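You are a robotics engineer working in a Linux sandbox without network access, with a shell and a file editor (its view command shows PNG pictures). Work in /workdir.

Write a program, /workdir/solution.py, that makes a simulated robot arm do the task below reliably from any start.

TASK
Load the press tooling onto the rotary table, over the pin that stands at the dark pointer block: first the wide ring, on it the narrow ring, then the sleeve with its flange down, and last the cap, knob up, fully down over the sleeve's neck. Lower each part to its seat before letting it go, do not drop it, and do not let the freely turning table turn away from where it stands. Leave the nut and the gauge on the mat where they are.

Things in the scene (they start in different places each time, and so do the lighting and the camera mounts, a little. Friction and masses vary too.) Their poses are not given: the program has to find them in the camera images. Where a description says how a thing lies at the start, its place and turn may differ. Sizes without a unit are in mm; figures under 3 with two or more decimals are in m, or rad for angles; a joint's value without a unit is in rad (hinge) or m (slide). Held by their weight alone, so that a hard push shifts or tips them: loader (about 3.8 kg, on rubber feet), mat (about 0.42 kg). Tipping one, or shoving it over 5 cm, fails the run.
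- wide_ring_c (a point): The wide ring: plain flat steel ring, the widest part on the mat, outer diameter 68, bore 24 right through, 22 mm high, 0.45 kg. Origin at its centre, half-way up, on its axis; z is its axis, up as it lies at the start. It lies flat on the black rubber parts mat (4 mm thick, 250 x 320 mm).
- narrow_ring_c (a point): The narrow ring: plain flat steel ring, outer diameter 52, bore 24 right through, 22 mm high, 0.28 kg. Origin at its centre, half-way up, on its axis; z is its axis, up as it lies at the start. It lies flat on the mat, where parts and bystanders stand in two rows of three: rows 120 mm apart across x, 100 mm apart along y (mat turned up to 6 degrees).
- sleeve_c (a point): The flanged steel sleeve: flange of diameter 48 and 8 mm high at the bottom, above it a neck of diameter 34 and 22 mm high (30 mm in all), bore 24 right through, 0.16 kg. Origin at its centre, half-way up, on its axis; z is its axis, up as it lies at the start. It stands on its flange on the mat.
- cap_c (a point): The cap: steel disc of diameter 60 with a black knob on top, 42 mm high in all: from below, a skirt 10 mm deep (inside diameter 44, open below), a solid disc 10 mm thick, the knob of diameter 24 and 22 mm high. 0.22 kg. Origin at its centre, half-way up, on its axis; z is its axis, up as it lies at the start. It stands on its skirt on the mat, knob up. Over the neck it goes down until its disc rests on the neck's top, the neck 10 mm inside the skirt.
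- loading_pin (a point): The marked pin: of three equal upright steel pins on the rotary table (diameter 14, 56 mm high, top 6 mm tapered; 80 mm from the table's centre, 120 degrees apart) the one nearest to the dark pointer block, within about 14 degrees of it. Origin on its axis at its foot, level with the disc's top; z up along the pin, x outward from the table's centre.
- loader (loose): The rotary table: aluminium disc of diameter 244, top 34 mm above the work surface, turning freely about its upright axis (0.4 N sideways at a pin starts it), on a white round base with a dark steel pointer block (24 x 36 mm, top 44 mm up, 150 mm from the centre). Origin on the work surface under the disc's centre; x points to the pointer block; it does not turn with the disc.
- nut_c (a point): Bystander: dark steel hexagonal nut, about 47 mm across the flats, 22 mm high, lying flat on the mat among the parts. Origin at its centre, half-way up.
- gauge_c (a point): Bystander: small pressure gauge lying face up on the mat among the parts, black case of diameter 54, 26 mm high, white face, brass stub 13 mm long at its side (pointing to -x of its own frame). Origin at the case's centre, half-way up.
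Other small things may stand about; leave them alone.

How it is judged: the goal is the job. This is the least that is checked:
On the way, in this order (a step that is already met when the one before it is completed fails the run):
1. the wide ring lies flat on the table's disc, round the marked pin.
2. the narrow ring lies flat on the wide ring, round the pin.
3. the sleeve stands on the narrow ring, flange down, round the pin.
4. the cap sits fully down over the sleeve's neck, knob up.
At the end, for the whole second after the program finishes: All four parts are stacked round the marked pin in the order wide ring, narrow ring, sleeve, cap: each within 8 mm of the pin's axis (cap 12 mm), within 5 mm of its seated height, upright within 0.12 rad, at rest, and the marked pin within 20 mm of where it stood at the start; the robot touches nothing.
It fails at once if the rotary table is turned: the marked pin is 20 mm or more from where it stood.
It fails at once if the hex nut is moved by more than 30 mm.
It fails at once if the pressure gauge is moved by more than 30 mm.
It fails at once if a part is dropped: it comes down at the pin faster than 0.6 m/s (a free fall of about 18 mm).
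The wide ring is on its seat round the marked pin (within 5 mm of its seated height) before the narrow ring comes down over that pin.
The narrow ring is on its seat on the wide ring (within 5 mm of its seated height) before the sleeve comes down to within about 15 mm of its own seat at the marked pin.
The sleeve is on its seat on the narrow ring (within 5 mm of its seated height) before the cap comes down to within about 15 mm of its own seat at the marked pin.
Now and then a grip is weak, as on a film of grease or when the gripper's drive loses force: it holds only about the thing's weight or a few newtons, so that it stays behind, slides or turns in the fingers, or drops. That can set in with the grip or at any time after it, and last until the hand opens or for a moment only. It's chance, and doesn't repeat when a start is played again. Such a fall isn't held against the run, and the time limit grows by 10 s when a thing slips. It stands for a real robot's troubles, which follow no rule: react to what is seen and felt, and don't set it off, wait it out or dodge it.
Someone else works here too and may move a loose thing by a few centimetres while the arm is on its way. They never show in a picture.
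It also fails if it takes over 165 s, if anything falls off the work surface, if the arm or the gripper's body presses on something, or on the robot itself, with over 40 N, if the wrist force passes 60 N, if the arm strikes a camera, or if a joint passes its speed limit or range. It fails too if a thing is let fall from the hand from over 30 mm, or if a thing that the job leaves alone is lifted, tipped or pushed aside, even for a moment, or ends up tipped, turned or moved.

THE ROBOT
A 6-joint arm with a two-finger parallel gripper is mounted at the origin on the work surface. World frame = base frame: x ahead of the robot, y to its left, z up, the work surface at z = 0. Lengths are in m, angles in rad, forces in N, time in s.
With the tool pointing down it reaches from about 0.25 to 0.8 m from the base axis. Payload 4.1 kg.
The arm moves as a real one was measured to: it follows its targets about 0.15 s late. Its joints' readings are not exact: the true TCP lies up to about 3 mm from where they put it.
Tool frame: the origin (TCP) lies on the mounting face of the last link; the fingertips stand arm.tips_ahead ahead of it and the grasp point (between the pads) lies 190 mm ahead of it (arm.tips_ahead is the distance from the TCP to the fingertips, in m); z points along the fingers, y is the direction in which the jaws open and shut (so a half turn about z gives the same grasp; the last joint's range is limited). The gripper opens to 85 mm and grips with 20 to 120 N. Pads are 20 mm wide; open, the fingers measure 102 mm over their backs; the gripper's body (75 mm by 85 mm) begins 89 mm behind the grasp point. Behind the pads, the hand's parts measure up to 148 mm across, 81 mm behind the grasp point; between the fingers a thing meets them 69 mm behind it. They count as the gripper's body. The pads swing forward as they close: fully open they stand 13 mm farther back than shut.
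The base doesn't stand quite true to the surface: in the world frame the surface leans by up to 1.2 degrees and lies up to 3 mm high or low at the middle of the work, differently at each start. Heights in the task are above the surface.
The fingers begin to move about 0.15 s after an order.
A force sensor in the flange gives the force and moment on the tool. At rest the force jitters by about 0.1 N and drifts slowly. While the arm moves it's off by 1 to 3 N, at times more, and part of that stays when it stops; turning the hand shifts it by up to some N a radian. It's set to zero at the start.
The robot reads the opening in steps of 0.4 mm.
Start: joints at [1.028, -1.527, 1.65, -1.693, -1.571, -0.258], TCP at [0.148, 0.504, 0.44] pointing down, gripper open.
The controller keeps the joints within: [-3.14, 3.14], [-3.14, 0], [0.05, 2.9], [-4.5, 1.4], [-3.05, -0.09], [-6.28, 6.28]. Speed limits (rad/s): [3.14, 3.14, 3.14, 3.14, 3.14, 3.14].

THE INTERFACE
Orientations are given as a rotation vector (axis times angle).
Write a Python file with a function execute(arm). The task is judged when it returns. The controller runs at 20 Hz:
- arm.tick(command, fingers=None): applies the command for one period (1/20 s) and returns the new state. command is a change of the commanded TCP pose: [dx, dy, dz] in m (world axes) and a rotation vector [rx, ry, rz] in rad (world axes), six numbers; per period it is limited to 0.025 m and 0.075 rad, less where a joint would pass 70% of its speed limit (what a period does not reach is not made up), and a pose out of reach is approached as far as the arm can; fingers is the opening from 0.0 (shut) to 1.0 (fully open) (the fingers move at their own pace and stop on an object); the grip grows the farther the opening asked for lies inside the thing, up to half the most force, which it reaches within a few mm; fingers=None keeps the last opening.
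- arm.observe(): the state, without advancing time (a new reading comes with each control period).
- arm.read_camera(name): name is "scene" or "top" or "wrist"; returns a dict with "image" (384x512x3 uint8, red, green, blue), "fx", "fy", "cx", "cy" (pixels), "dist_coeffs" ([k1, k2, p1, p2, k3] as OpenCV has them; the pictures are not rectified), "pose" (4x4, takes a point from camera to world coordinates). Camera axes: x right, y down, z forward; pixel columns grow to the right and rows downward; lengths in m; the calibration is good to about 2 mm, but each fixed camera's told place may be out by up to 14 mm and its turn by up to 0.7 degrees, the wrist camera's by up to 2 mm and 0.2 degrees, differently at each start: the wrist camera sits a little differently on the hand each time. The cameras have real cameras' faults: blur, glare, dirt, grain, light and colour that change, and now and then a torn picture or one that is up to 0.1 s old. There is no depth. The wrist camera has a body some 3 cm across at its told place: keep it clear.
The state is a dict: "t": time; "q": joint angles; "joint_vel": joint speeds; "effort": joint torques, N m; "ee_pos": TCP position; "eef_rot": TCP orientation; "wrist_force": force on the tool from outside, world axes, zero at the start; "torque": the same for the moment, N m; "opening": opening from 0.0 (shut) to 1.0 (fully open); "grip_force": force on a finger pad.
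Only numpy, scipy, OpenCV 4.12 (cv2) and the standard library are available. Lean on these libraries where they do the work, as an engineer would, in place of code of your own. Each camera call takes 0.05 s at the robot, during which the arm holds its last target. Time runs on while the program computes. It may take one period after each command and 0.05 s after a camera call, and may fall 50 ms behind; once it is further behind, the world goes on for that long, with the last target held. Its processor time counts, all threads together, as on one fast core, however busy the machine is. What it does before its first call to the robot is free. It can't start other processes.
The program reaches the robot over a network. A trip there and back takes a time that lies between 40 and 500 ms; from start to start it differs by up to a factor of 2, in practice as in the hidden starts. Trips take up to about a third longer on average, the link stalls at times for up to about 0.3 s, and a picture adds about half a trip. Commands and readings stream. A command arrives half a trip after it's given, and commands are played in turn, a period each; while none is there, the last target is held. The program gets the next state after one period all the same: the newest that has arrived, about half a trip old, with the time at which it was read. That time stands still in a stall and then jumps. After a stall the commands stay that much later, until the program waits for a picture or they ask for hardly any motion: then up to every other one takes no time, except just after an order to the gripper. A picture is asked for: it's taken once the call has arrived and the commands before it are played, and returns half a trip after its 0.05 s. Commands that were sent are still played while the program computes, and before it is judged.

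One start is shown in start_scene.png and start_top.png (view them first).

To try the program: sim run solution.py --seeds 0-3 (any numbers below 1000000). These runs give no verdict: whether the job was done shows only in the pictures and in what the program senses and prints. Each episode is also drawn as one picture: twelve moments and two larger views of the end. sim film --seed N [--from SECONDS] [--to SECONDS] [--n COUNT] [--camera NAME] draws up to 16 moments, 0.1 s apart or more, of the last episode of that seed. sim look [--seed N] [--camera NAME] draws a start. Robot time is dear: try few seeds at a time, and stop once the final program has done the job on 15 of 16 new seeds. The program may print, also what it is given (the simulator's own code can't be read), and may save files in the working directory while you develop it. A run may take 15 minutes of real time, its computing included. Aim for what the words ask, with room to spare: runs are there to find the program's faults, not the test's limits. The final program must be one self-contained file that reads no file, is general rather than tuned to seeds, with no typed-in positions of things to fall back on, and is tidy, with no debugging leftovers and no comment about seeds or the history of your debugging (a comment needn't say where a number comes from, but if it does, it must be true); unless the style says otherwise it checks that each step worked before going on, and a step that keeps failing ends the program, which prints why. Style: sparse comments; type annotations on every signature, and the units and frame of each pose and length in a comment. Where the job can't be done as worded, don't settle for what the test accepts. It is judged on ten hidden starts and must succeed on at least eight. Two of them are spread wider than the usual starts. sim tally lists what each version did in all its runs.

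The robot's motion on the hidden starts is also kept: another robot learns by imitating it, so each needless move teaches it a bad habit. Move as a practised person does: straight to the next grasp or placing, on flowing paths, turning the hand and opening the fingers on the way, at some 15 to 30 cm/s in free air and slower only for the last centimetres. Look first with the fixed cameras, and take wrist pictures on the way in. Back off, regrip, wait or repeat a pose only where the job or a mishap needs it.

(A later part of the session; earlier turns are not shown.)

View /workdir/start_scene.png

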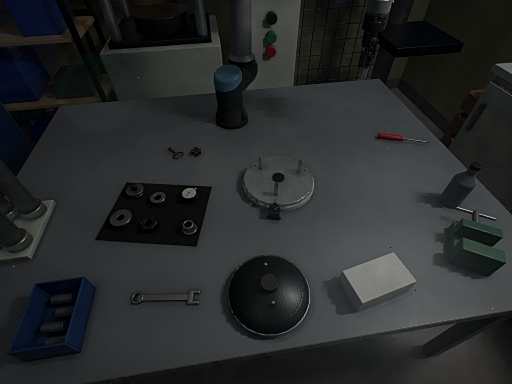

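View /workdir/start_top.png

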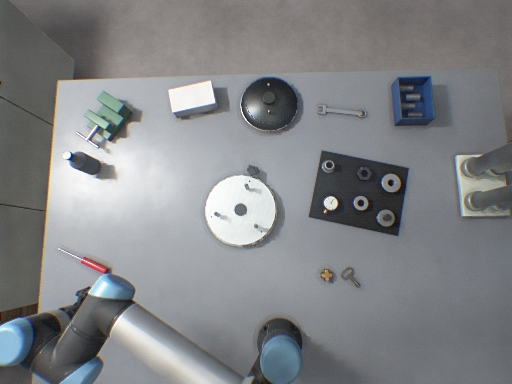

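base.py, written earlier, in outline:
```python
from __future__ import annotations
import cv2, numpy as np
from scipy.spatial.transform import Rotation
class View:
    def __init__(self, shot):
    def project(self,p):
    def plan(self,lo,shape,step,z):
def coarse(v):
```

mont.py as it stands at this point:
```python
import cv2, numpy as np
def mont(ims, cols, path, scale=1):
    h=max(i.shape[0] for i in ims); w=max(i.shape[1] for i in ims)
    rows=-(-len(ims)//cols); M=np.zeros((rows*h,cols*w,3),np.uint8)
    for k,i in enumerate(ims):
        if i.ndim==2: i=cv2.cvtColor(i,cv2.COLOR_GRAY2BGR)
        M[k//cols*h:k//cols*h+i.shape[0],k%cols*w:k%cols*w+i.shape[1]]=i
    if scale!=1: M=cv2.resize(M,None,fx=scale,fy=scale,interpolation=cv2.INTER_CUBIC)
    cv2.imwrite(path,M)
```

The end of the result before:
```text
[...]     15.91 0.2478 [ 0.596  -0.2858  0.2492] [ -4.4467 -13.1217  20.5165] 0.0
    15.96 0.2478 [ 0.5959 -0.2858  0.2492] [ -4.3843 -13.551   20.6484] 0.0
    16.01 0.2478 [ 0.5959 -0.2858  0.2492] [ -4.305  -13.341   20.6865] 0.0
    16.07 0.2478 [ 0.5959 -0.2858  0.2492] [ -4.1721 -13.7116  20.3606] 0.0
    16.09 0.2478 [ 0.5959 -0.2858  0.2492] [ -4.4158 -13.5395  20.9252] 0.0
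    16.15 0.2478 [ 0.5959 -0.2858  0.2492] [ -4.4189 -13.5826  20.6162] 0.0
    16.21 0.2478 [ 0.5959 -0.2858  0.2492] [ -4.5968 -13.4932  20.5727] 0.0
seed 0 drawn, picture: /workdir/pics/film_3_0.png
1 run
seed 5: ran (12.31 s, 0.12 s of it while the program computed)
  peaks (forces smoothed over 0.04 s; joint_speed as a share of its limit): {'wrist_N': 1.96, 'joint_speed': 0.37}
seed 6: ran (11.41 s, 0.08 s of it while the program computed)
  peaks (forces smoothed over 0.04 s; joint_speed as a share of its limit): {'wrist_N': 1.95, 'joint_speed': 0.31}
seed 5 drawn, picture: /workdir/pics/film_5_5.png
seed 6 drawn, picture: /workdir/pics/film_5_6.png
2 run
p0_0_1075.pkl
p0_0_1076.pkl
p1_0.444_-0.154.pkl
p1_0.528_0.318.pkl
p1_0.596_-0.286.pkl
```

```bash
cd /workdir; cat > t2.py <<'E'
from base import *; from mont import *; import pickle,glob
np.set_printoptions(precision=4,suppress=True,linewidth=150)
shots,log=pickle.load(open('data/p1_0.596_-0.286.pkl','rb'))
for q,s in log[::5]: print(round(s['t'],2),q,s['ee_pos'],s['wrist_force'].round(1),round(s['opening'],3),round(s['grip_force'],1))
for k,f in enumerate(sorted(glob.glob('data/p1_*'))):
    shots,log=pickle.load(open(f,'rb'))
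    mont([r['image'][...,::-1] for t,r,*_ in shots[2:11]],3,f'pics/m{k}.png',1.3)
    for t,r,s,p,R in shots[2:]:
        print(t,R.T@(r['pose'][:3,3]-p),R.T@(r['pose'][:3,3]-s['ee_pos']),s['ee_pos']-p)
E
python t2.py
```

View /workdir/pics/m2.png

View /workdir/pics/m1.png

View /workdir/pics/m0.png

```text
1.02 [0.1475 0.5038 0.4397] [0.1475 0.5039 0.4397] [ 0.5  0.2 -0.4] 0.998 0.0
1.29 [0.1506 0.5024 0.4393] [0.1475 0.5038 0.4397] [ 0.1 -0.2 -0.1] 0.998 0.0
1.54 [0.1643 0.4958 0.4378] [0.1493 0.503  0.4395] [-0.3  0.5 -0.1] 0.998 0.0
1.79 [0.1921 0.4824 0.4348] [0.1591 0.4983 0.4384] [-0.6  0.7 -0.5] 0.998 0.0
2.02 [0.2335 0.4625 0.4303] [0.1798 0.4884 0.4362] [ 2.3  0.2 -0.7] 0.998 0.0
2.28 [0.2851 0.4377 0.4247] [0.2172 0.4706 0.4321] [ 4.9 -0.2  0.6] 0.998 0.0
2.53 [0.3417 0.4105 0.4186] [0.2653 0.4476 0.4269] [ 2.9 -4.3  0.5] 0.998 0.0
2.78 [0.397  0.3839 0.4126] [0.3204 0.4212 0.421 ] [10.4 -7.2 -2.6] 0.998 0.0
3.03 [0.4451 0.3607 0.4074] [0.3765 0.3942 0.4149] [  9.6 -12.5   2.3] 0.998 0.0
3.28 [0.4813 0.3433 0.4034] [0.4277 0.3695 0.4093] [  8.9 -15.3  -0.3] 0.998 0.0
3.52 [0.5033 0.3328 0.4011] [0.4674 0.3502 0.405 ] [  8.  -17.1  -1.2] 0.998 0.0
3.78 [0.512  0.3285 0.4001] [0.4959 0.3364 0.4018] [  5.8 -19.4   0.8] 0.998 0.0
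4.7 [0.5129 0.3282 0.3993] [0.513  0.3281 0.4   ] [  4.5 -19.   -0.2] 0.998 0.0
4.94 [0.5035 0.3428 0.3357] [0.513  0.3281 0.3999] [  4.9 -19.3   0.3] 0.998 0.0
5.2 [0.4968 0.3533 0.29  ] [0.5084 0.3363 0.3653] [  5.2 -21.5  -0.2] 0.998 0.0
5.79 [0.5265 0.307  0.29  ] [0.4968 0.3533 0.2901] [  4.9 -19.8   0.5] 0.998 0.0
6.04 [0.5562 0.2608 0.29  ] [0.5124 0.3295 0.2901] [  4.9 -18.3   0.8] 0.998 0.0
6.62 [0.5559 0.2529 0.2908] [0.5561 0.2609 0.29  ] [  4.6 -18.8   0.1] 0.998 0.0
6.87 [0.554  0.2113 0.2947] [0.556  0.2571 0.2903] [  4.7 -18.5   0.3] 0.742 0.0
7.12 [0.5504 0.1338 0.3021] [0.5549 0.2294 0.293 ] [  4.3 -17.5   0.7] 0.6 0.0
7.38 [0.5461 0.0398 0.3111] [0.5523 0.1617 0.2995] [  5.9 -18.3  -0.3] 0.6 0.0
7.61 [ 0.5424 -0.043   0.319 ] [0.5488 0.0781 0.3075] [  4.4 -19.1  -1.3] 0.6 0.0
7.86 [ 0.5401 -0.0925  0.3238] [ 0.5447 -0.0109  0.316 ] [  5.8 -19.4   1.5] 0.6 0.0
8.12 [ 0.5395 -0.1054  0.325 ] [ 0.5412 -0.0763  0.3222] [  3.9 -19.5   0.6] 0.6 0.0
8.71 [ 0.549  -0.1202  0.3234] [ 0.5395 -0.1054  0.325 ] [  4.9 -19.4  -0.1] 0.6 0.0
8.96 [ 0.569  -0.1513  0.32  ] [ 0.5435 -0.1115  0.3244] [  3.7 -19.3   0. ] 0.6 0.0
9.88 [ 0.5804 -0.1691  0.32  ] [ 0.5692 -0.1517  0.32  ] [  4.6 -19.2  -0.3] 0.6 0.0
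10.13 [ 0.6041 -0.206   0.32  ] [ 0.5743 -0.1594  0.3201] [  4.7 -17.7  -1.7] 0.6 0.0
10.72 [ 0.6017 -0.2317  0.32  ] [ 0.6043 -0.2063  0.32  ] [  4.7 -19.3   0.3] 0.6 0.0
10.95 [ 0.5961 -0.2853  0.32  ] [ 0.6035 -0.215   0.3201] [  6.  -18.7  -0.3] 0.458 0.0
11.22 [ 0.596  -0.286   0.3016] [ 0.5977 -0.2721  0.3201] [  4.7 -20.3   0.2] 0.005 0.0
11.47 [ 0.596  -0.286   0.2625] [ 0.5961 -0.2855  0.3129] [  4.5 -19.9  -0. ] 0.0 0.0
12.05 [ 0.596  -0.286   0.2614] [ 0.596  -0.286   0.2621] [  4.7 -19.4  -0.2] 0.0 0.0
12.3 [ 0.596  -0.286   0.2604] [ 0.596  -0.286   0.2617] [  4.6 -19.1  -0.2] 0.0 0.0
12.55 [ 0.596  -0.286   0.2594] [ 0.596  -0.286   0.2608] [  4.9 -19.2   0.4] 0.0 0.0
12.81 [ 0.596  -0.286   0.2584] [ 0.596  -0.286   0.2597] [  5.3 -18.5   0.2] 0.0 0.0
13.05 [ 0.596  -0.286   0.2574] [ 0.596  -0.286   0.2588] [  5.  -19.5   0.3] 0.0 0.0
13.3 [ 0.596  -0.286   0.2564] [ 0.596  -0.286   0.2578] [  4.9 -19.8  -0.4] 0.0 0.0
13.57 [ 0.596  -0.286   0.2554] [ 0.596  -0.286   0.2567] [  4.2 -19.2   0.1] 0.0 0.0
13.81 [ 0.596  -0.286   0.2544] [ 0.596  -0.286   0.2558] [  4.3 -19.5   0.2] 0.0 0.0
14.06 [ 0.596  -0.286   0.2534] [ 0.596  -0.286   0.2548] [  4.6 -19.    0.4] 0.0 0.0
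14.31 [ 0.596  -0.286   0.2524] [ 0.596  -0.286   0.2538] [  4.6 -19.3   0.4] 0.0 0.0
14.56 [ 0.596  -0.286   0.2514] [ 0.596  -0.286   0.2528] [  4.7 -19.7   0.5] 0.0 0.0
14.81 [ 0.596  -0.286   0.2504] [ 0.596  -0.286   0.2518] [  5.1 -19.2   0.3] 0.0 0.0
15.06 [ 0.596  -0.286   0.2494] [ 0.596  -0.286   0.2508] [  4.7 -18.9   0.1] 0.0 0.0
15.31 [ 0.596  -0.286   0.2484] [ 0.596  -0.286   0.2498] [  4.5 -19.4   0.1] 0.0 0.0
15.56 [ 0.596  -0.286   0.2478] [ 0.596  -0.2859  0.2494] [ -0.2 -16.7  11.5] 0.0 5.6
15.81 [ 0.596  -0.286   0.2478] [ 0.596  -0.2859  0.2492] [ -4.1 -14.1  20.3] 0.0 10.0
16.07 [ 0.596  -0.286   0.2478] [ 0.5959 -0.2858  0.2492] [ -4.2 -13.7  20.4] 0.0 10.2
16.31 [ 0.596 -0.286  0.252] [ 0.5959 -0.2858  0.2492] [ -4.4 -13.8  20.7] 0.0 10.2
16.56 [ 0.596  -0.286   0.3082] [ 0.5959 -0.2859  0.2497] [  4.7 -19.9  -0.9] -0.0 0.0
w0 [0.0648 0.005  0.0186] [0.0648 0.005  0.0186] [-0. -0.  0.]
mat40 [0.0641 0.005  0.0185] [0.0642 0.0049 0.0185] [-0.0002  0.0001  0.    ]
mat40b [0.0648 0.005  0.0186] [0.0648 0.005  0.0186] [-0.  0.  0.]
mat29 [0.0696 0.0045 0.0016] [0.0685 0.0046 0.0055] [ 0.0007 -0.0009  0.0039]
mat29 [0.0471 0.0045 0.0186] [0.0508 0.0047 0.0185] [-0.0019  0.0032 -0.    ]
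pin120 [0.0625 0.0026 0.0189] [0.063  0.0031 0.0188] [ 0.0002  0.0006 -0.0001]
pin65 [0.0542 0.0049 0.0175] [0.0567 0.0049 0.0177] [-0.0014  0.0021  0.0002]
pin65b [0.0644 0.005  0.0186] [0.0645 0.005  0.0186] [-0.0001  0.0001 -0.    ]
pin0 [0.0523 0.0049 0.0184] [0.0553 0.0049 0.0183] [-0.0017  0.0025 -0.0001]
w0 [0.0648 0.005  0.0186] [0.0648 0.005  0.0186] [0. 0. 0.]
mat40 [0.0661 0.0042 0.0185] [0.0659 0.0044 0.0185] [-0.0001  0.0003 -0.    ]
mat40b [0.0648 0.005  0.0186] [0.0648 0.005  0.0186] [-0.  0. -0.]
mat29 [0.0693 0.0054 0.0013] [0.0686 0.0054 0.0041] [0.0001 0.0007 0.0028]
mat29 [0.0472 0.0054 0.0185] [0.0505 0.0053 0.0186] [-0.0001 -0.0033  0.0001]
pin120 [0.0596 0.0064 0.0192] [0.0605 0.0061 0.0191] [ 0.0002 -0.0009 -0.0001]
pin65 [0.0541 0.0051 0.0176] [0.0559 0.0051 0.0177] [-0.0001 -0.0019  0.0002]
pin65b [0.0646 0.005  0.0186] [0.0647 0.005  0.0186] [-0. -0.  0.]
pin0 [0.0521 0.0052 0.0185] [0.0546 0.0052 0.0185] [-0.0002 -0.0025  0.    ]
w0 [0.0648 0.005  0.0186] [0.0648 0.005  0.0186] [0. 0. 0.]
mat40 [0.0641 0.0051 0.0185] [0.0642 0.005  0.0185] [-0.0001  0.0001  0.    ]
mat40b [0.0648 0.005  0.0186] [0.0648 0.005  0.0186] [-0.  0.  0.]
mat29 [0.0697 0.0045 0.0014] [0.0689 0.0046 0.0041] [ 0.0005 -0.0006  0.0027]
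mat29 [0.0436 0.0045 0.0186] [0.0471 0.0046 0.0185] [-0.0018  0.003  -0.0001]
pin120 [0.0621 0.003  0.0189] [0.0625 0.0034 0.0189] [ 0.      0.0005 -0.0001]
pin65 [0.0542 0.0049 0.0175] [0.0558 0.0048 0.0176] [-0.0009  0.0013  0.0001]
pin65b [0.0646 0.005  0.0186] [0.0646 0.005  0.0186] [-0.  0.  0.]
pin0 [0.0523 0.0049 0.0185] [0.0544 0.0048 0.0184] [-0.0012  0.0018 -0.0001]
hub [0.0649 0.0049 0.0077] [0.0648 0.0049 0.0094] [ 0.     -0.      0.0017]
```

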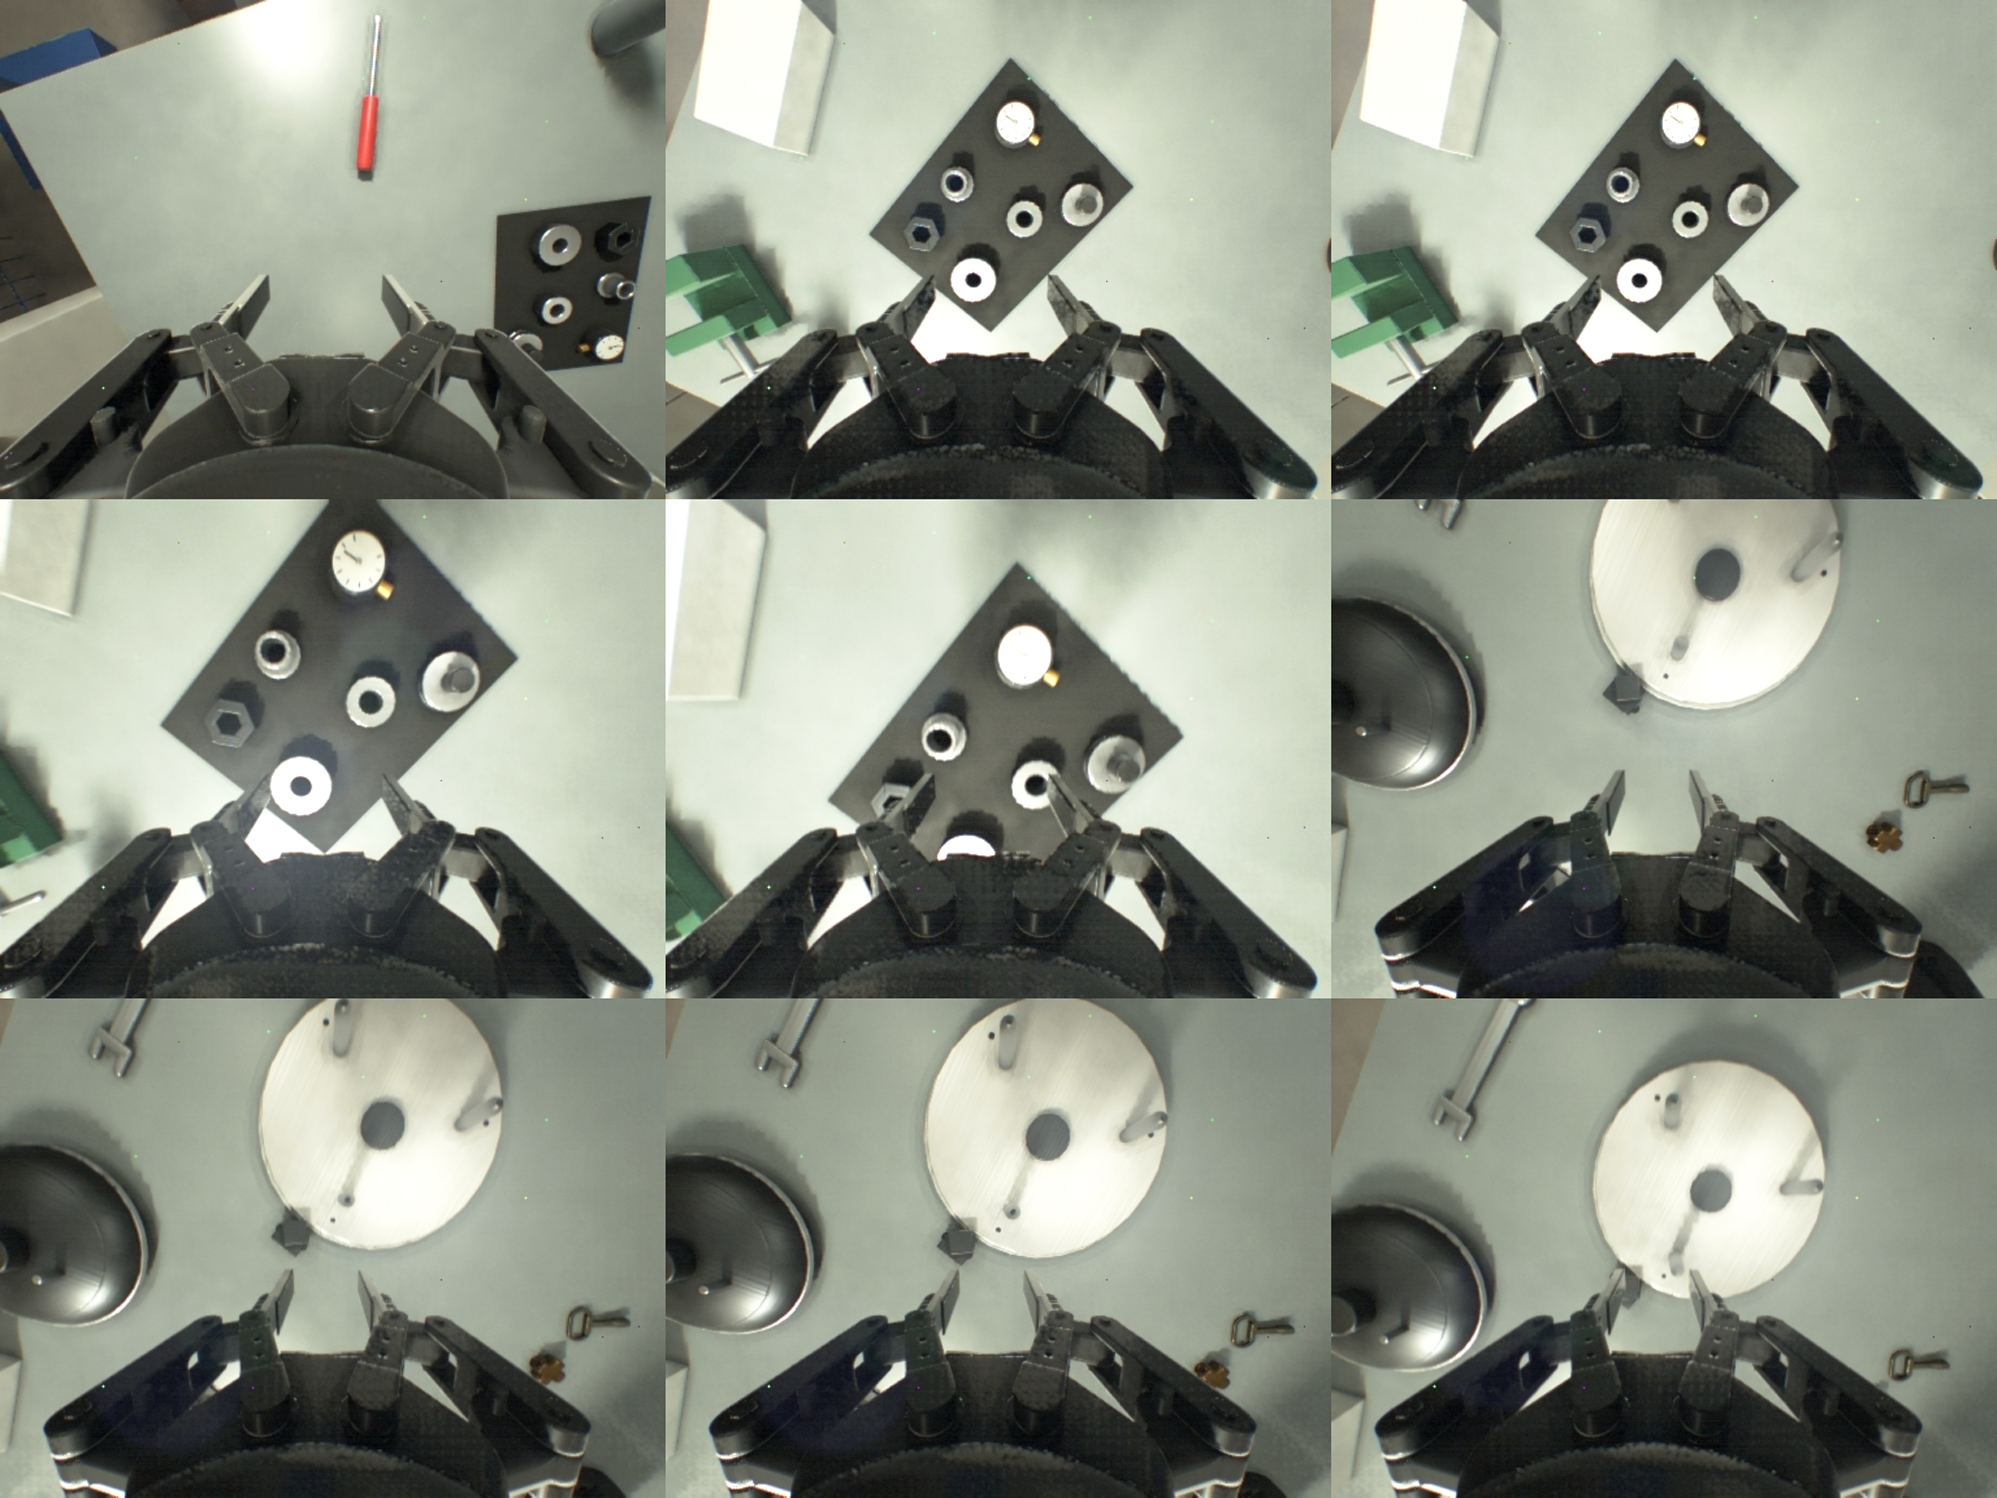

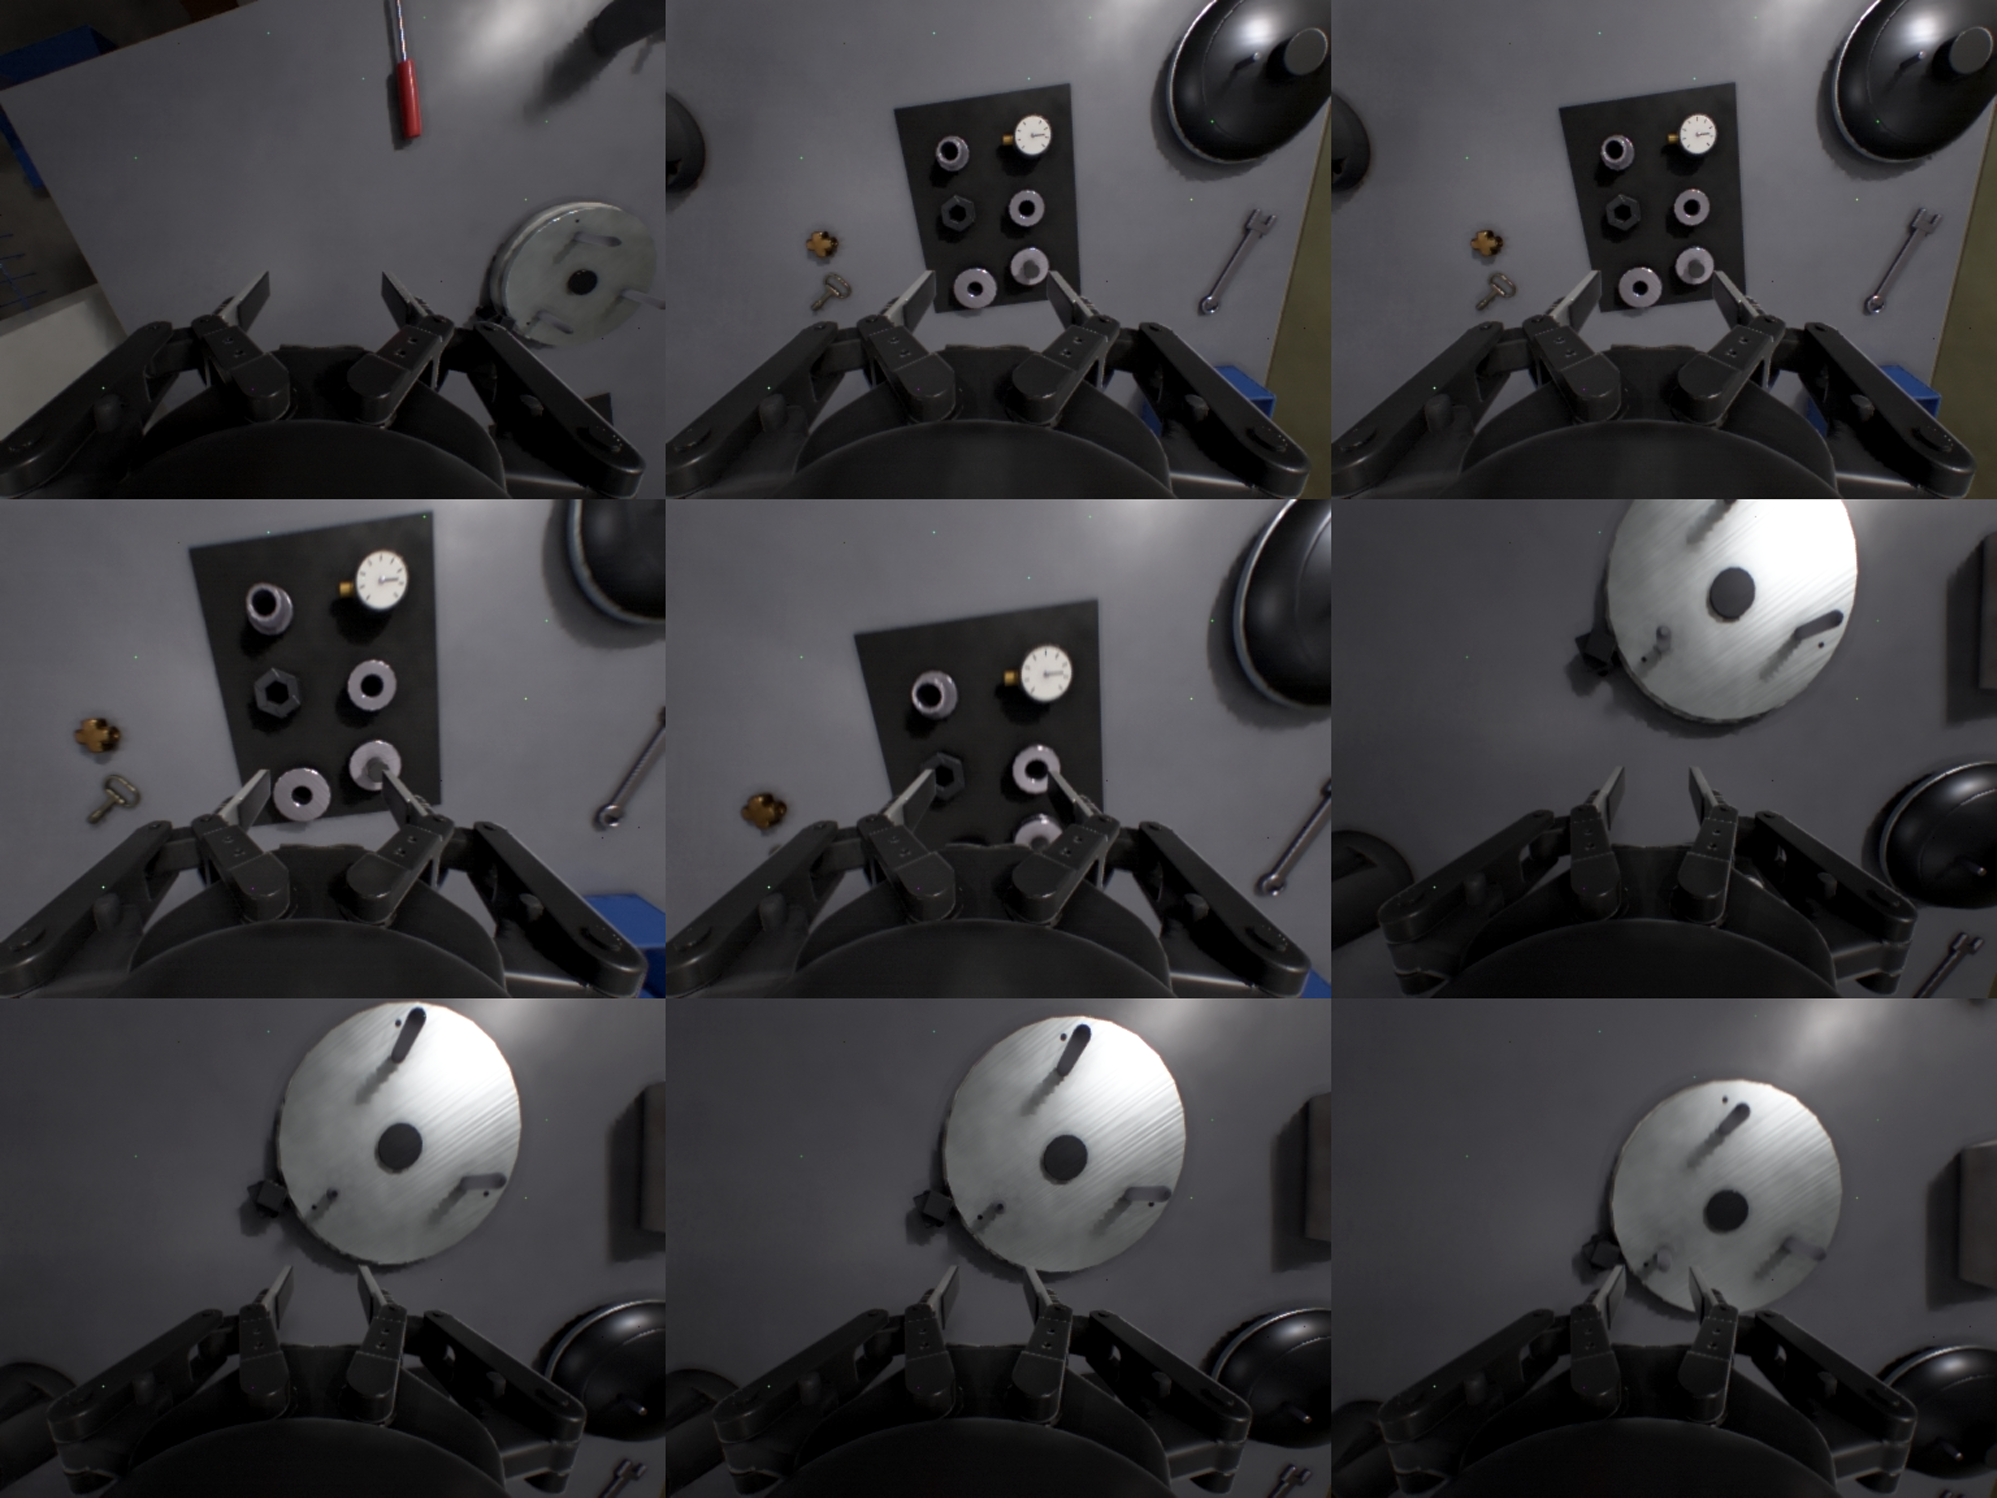

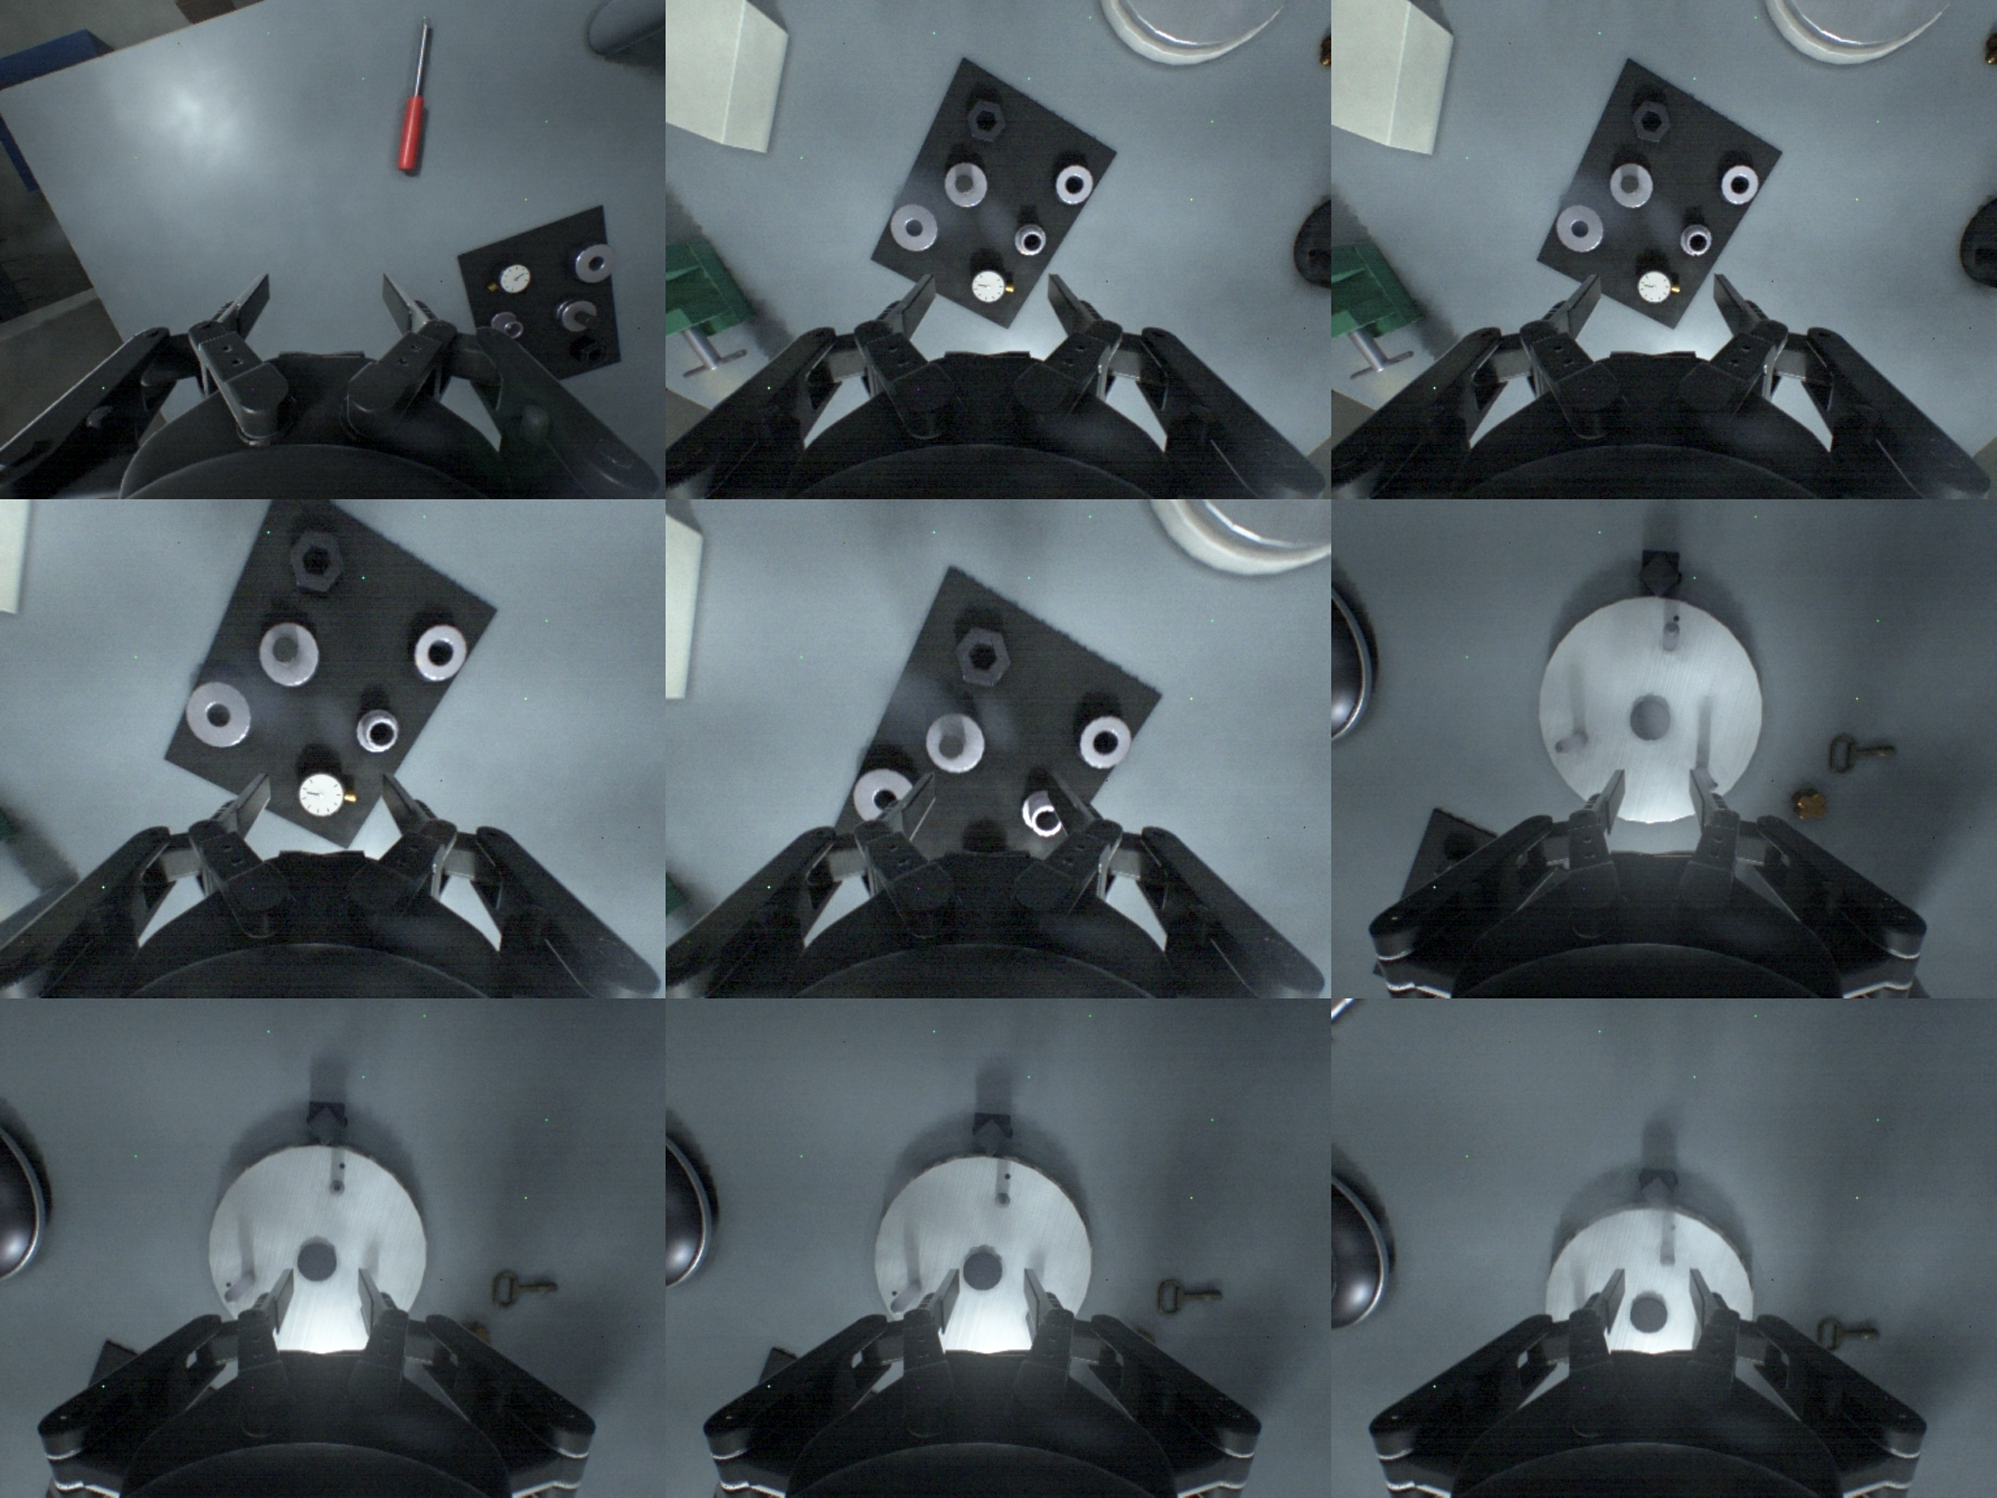

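```bash
cd /workdir; cat > t3.py <<'E'
from base import *; from mont import *; import pickle,glob
ims=[];im2=[]
for k,f in enumerate(sorted(glob.glob('data/p1_*'))):
    shots,log=pickle.load(open(f,'rb'))
    for t,r,*_ in shots:
        im=r['image'][...,::-1]
        if t in('pin120','pin65b'): ims.append(cv2.normalize(im[0:230,150:410].copy(),None,0,255,cv2.NORM_MINMAX))
    im2.append(shots[5][1]['image'][20:260,130:390,::-1])
mont(ims,3,'pics/m0.png',2.5); mont(im2,3,'pics/m1.png',2.5)
E
python t3.py
```

View /workdir/pics/m0.png

View /workdir/pics/m1.png

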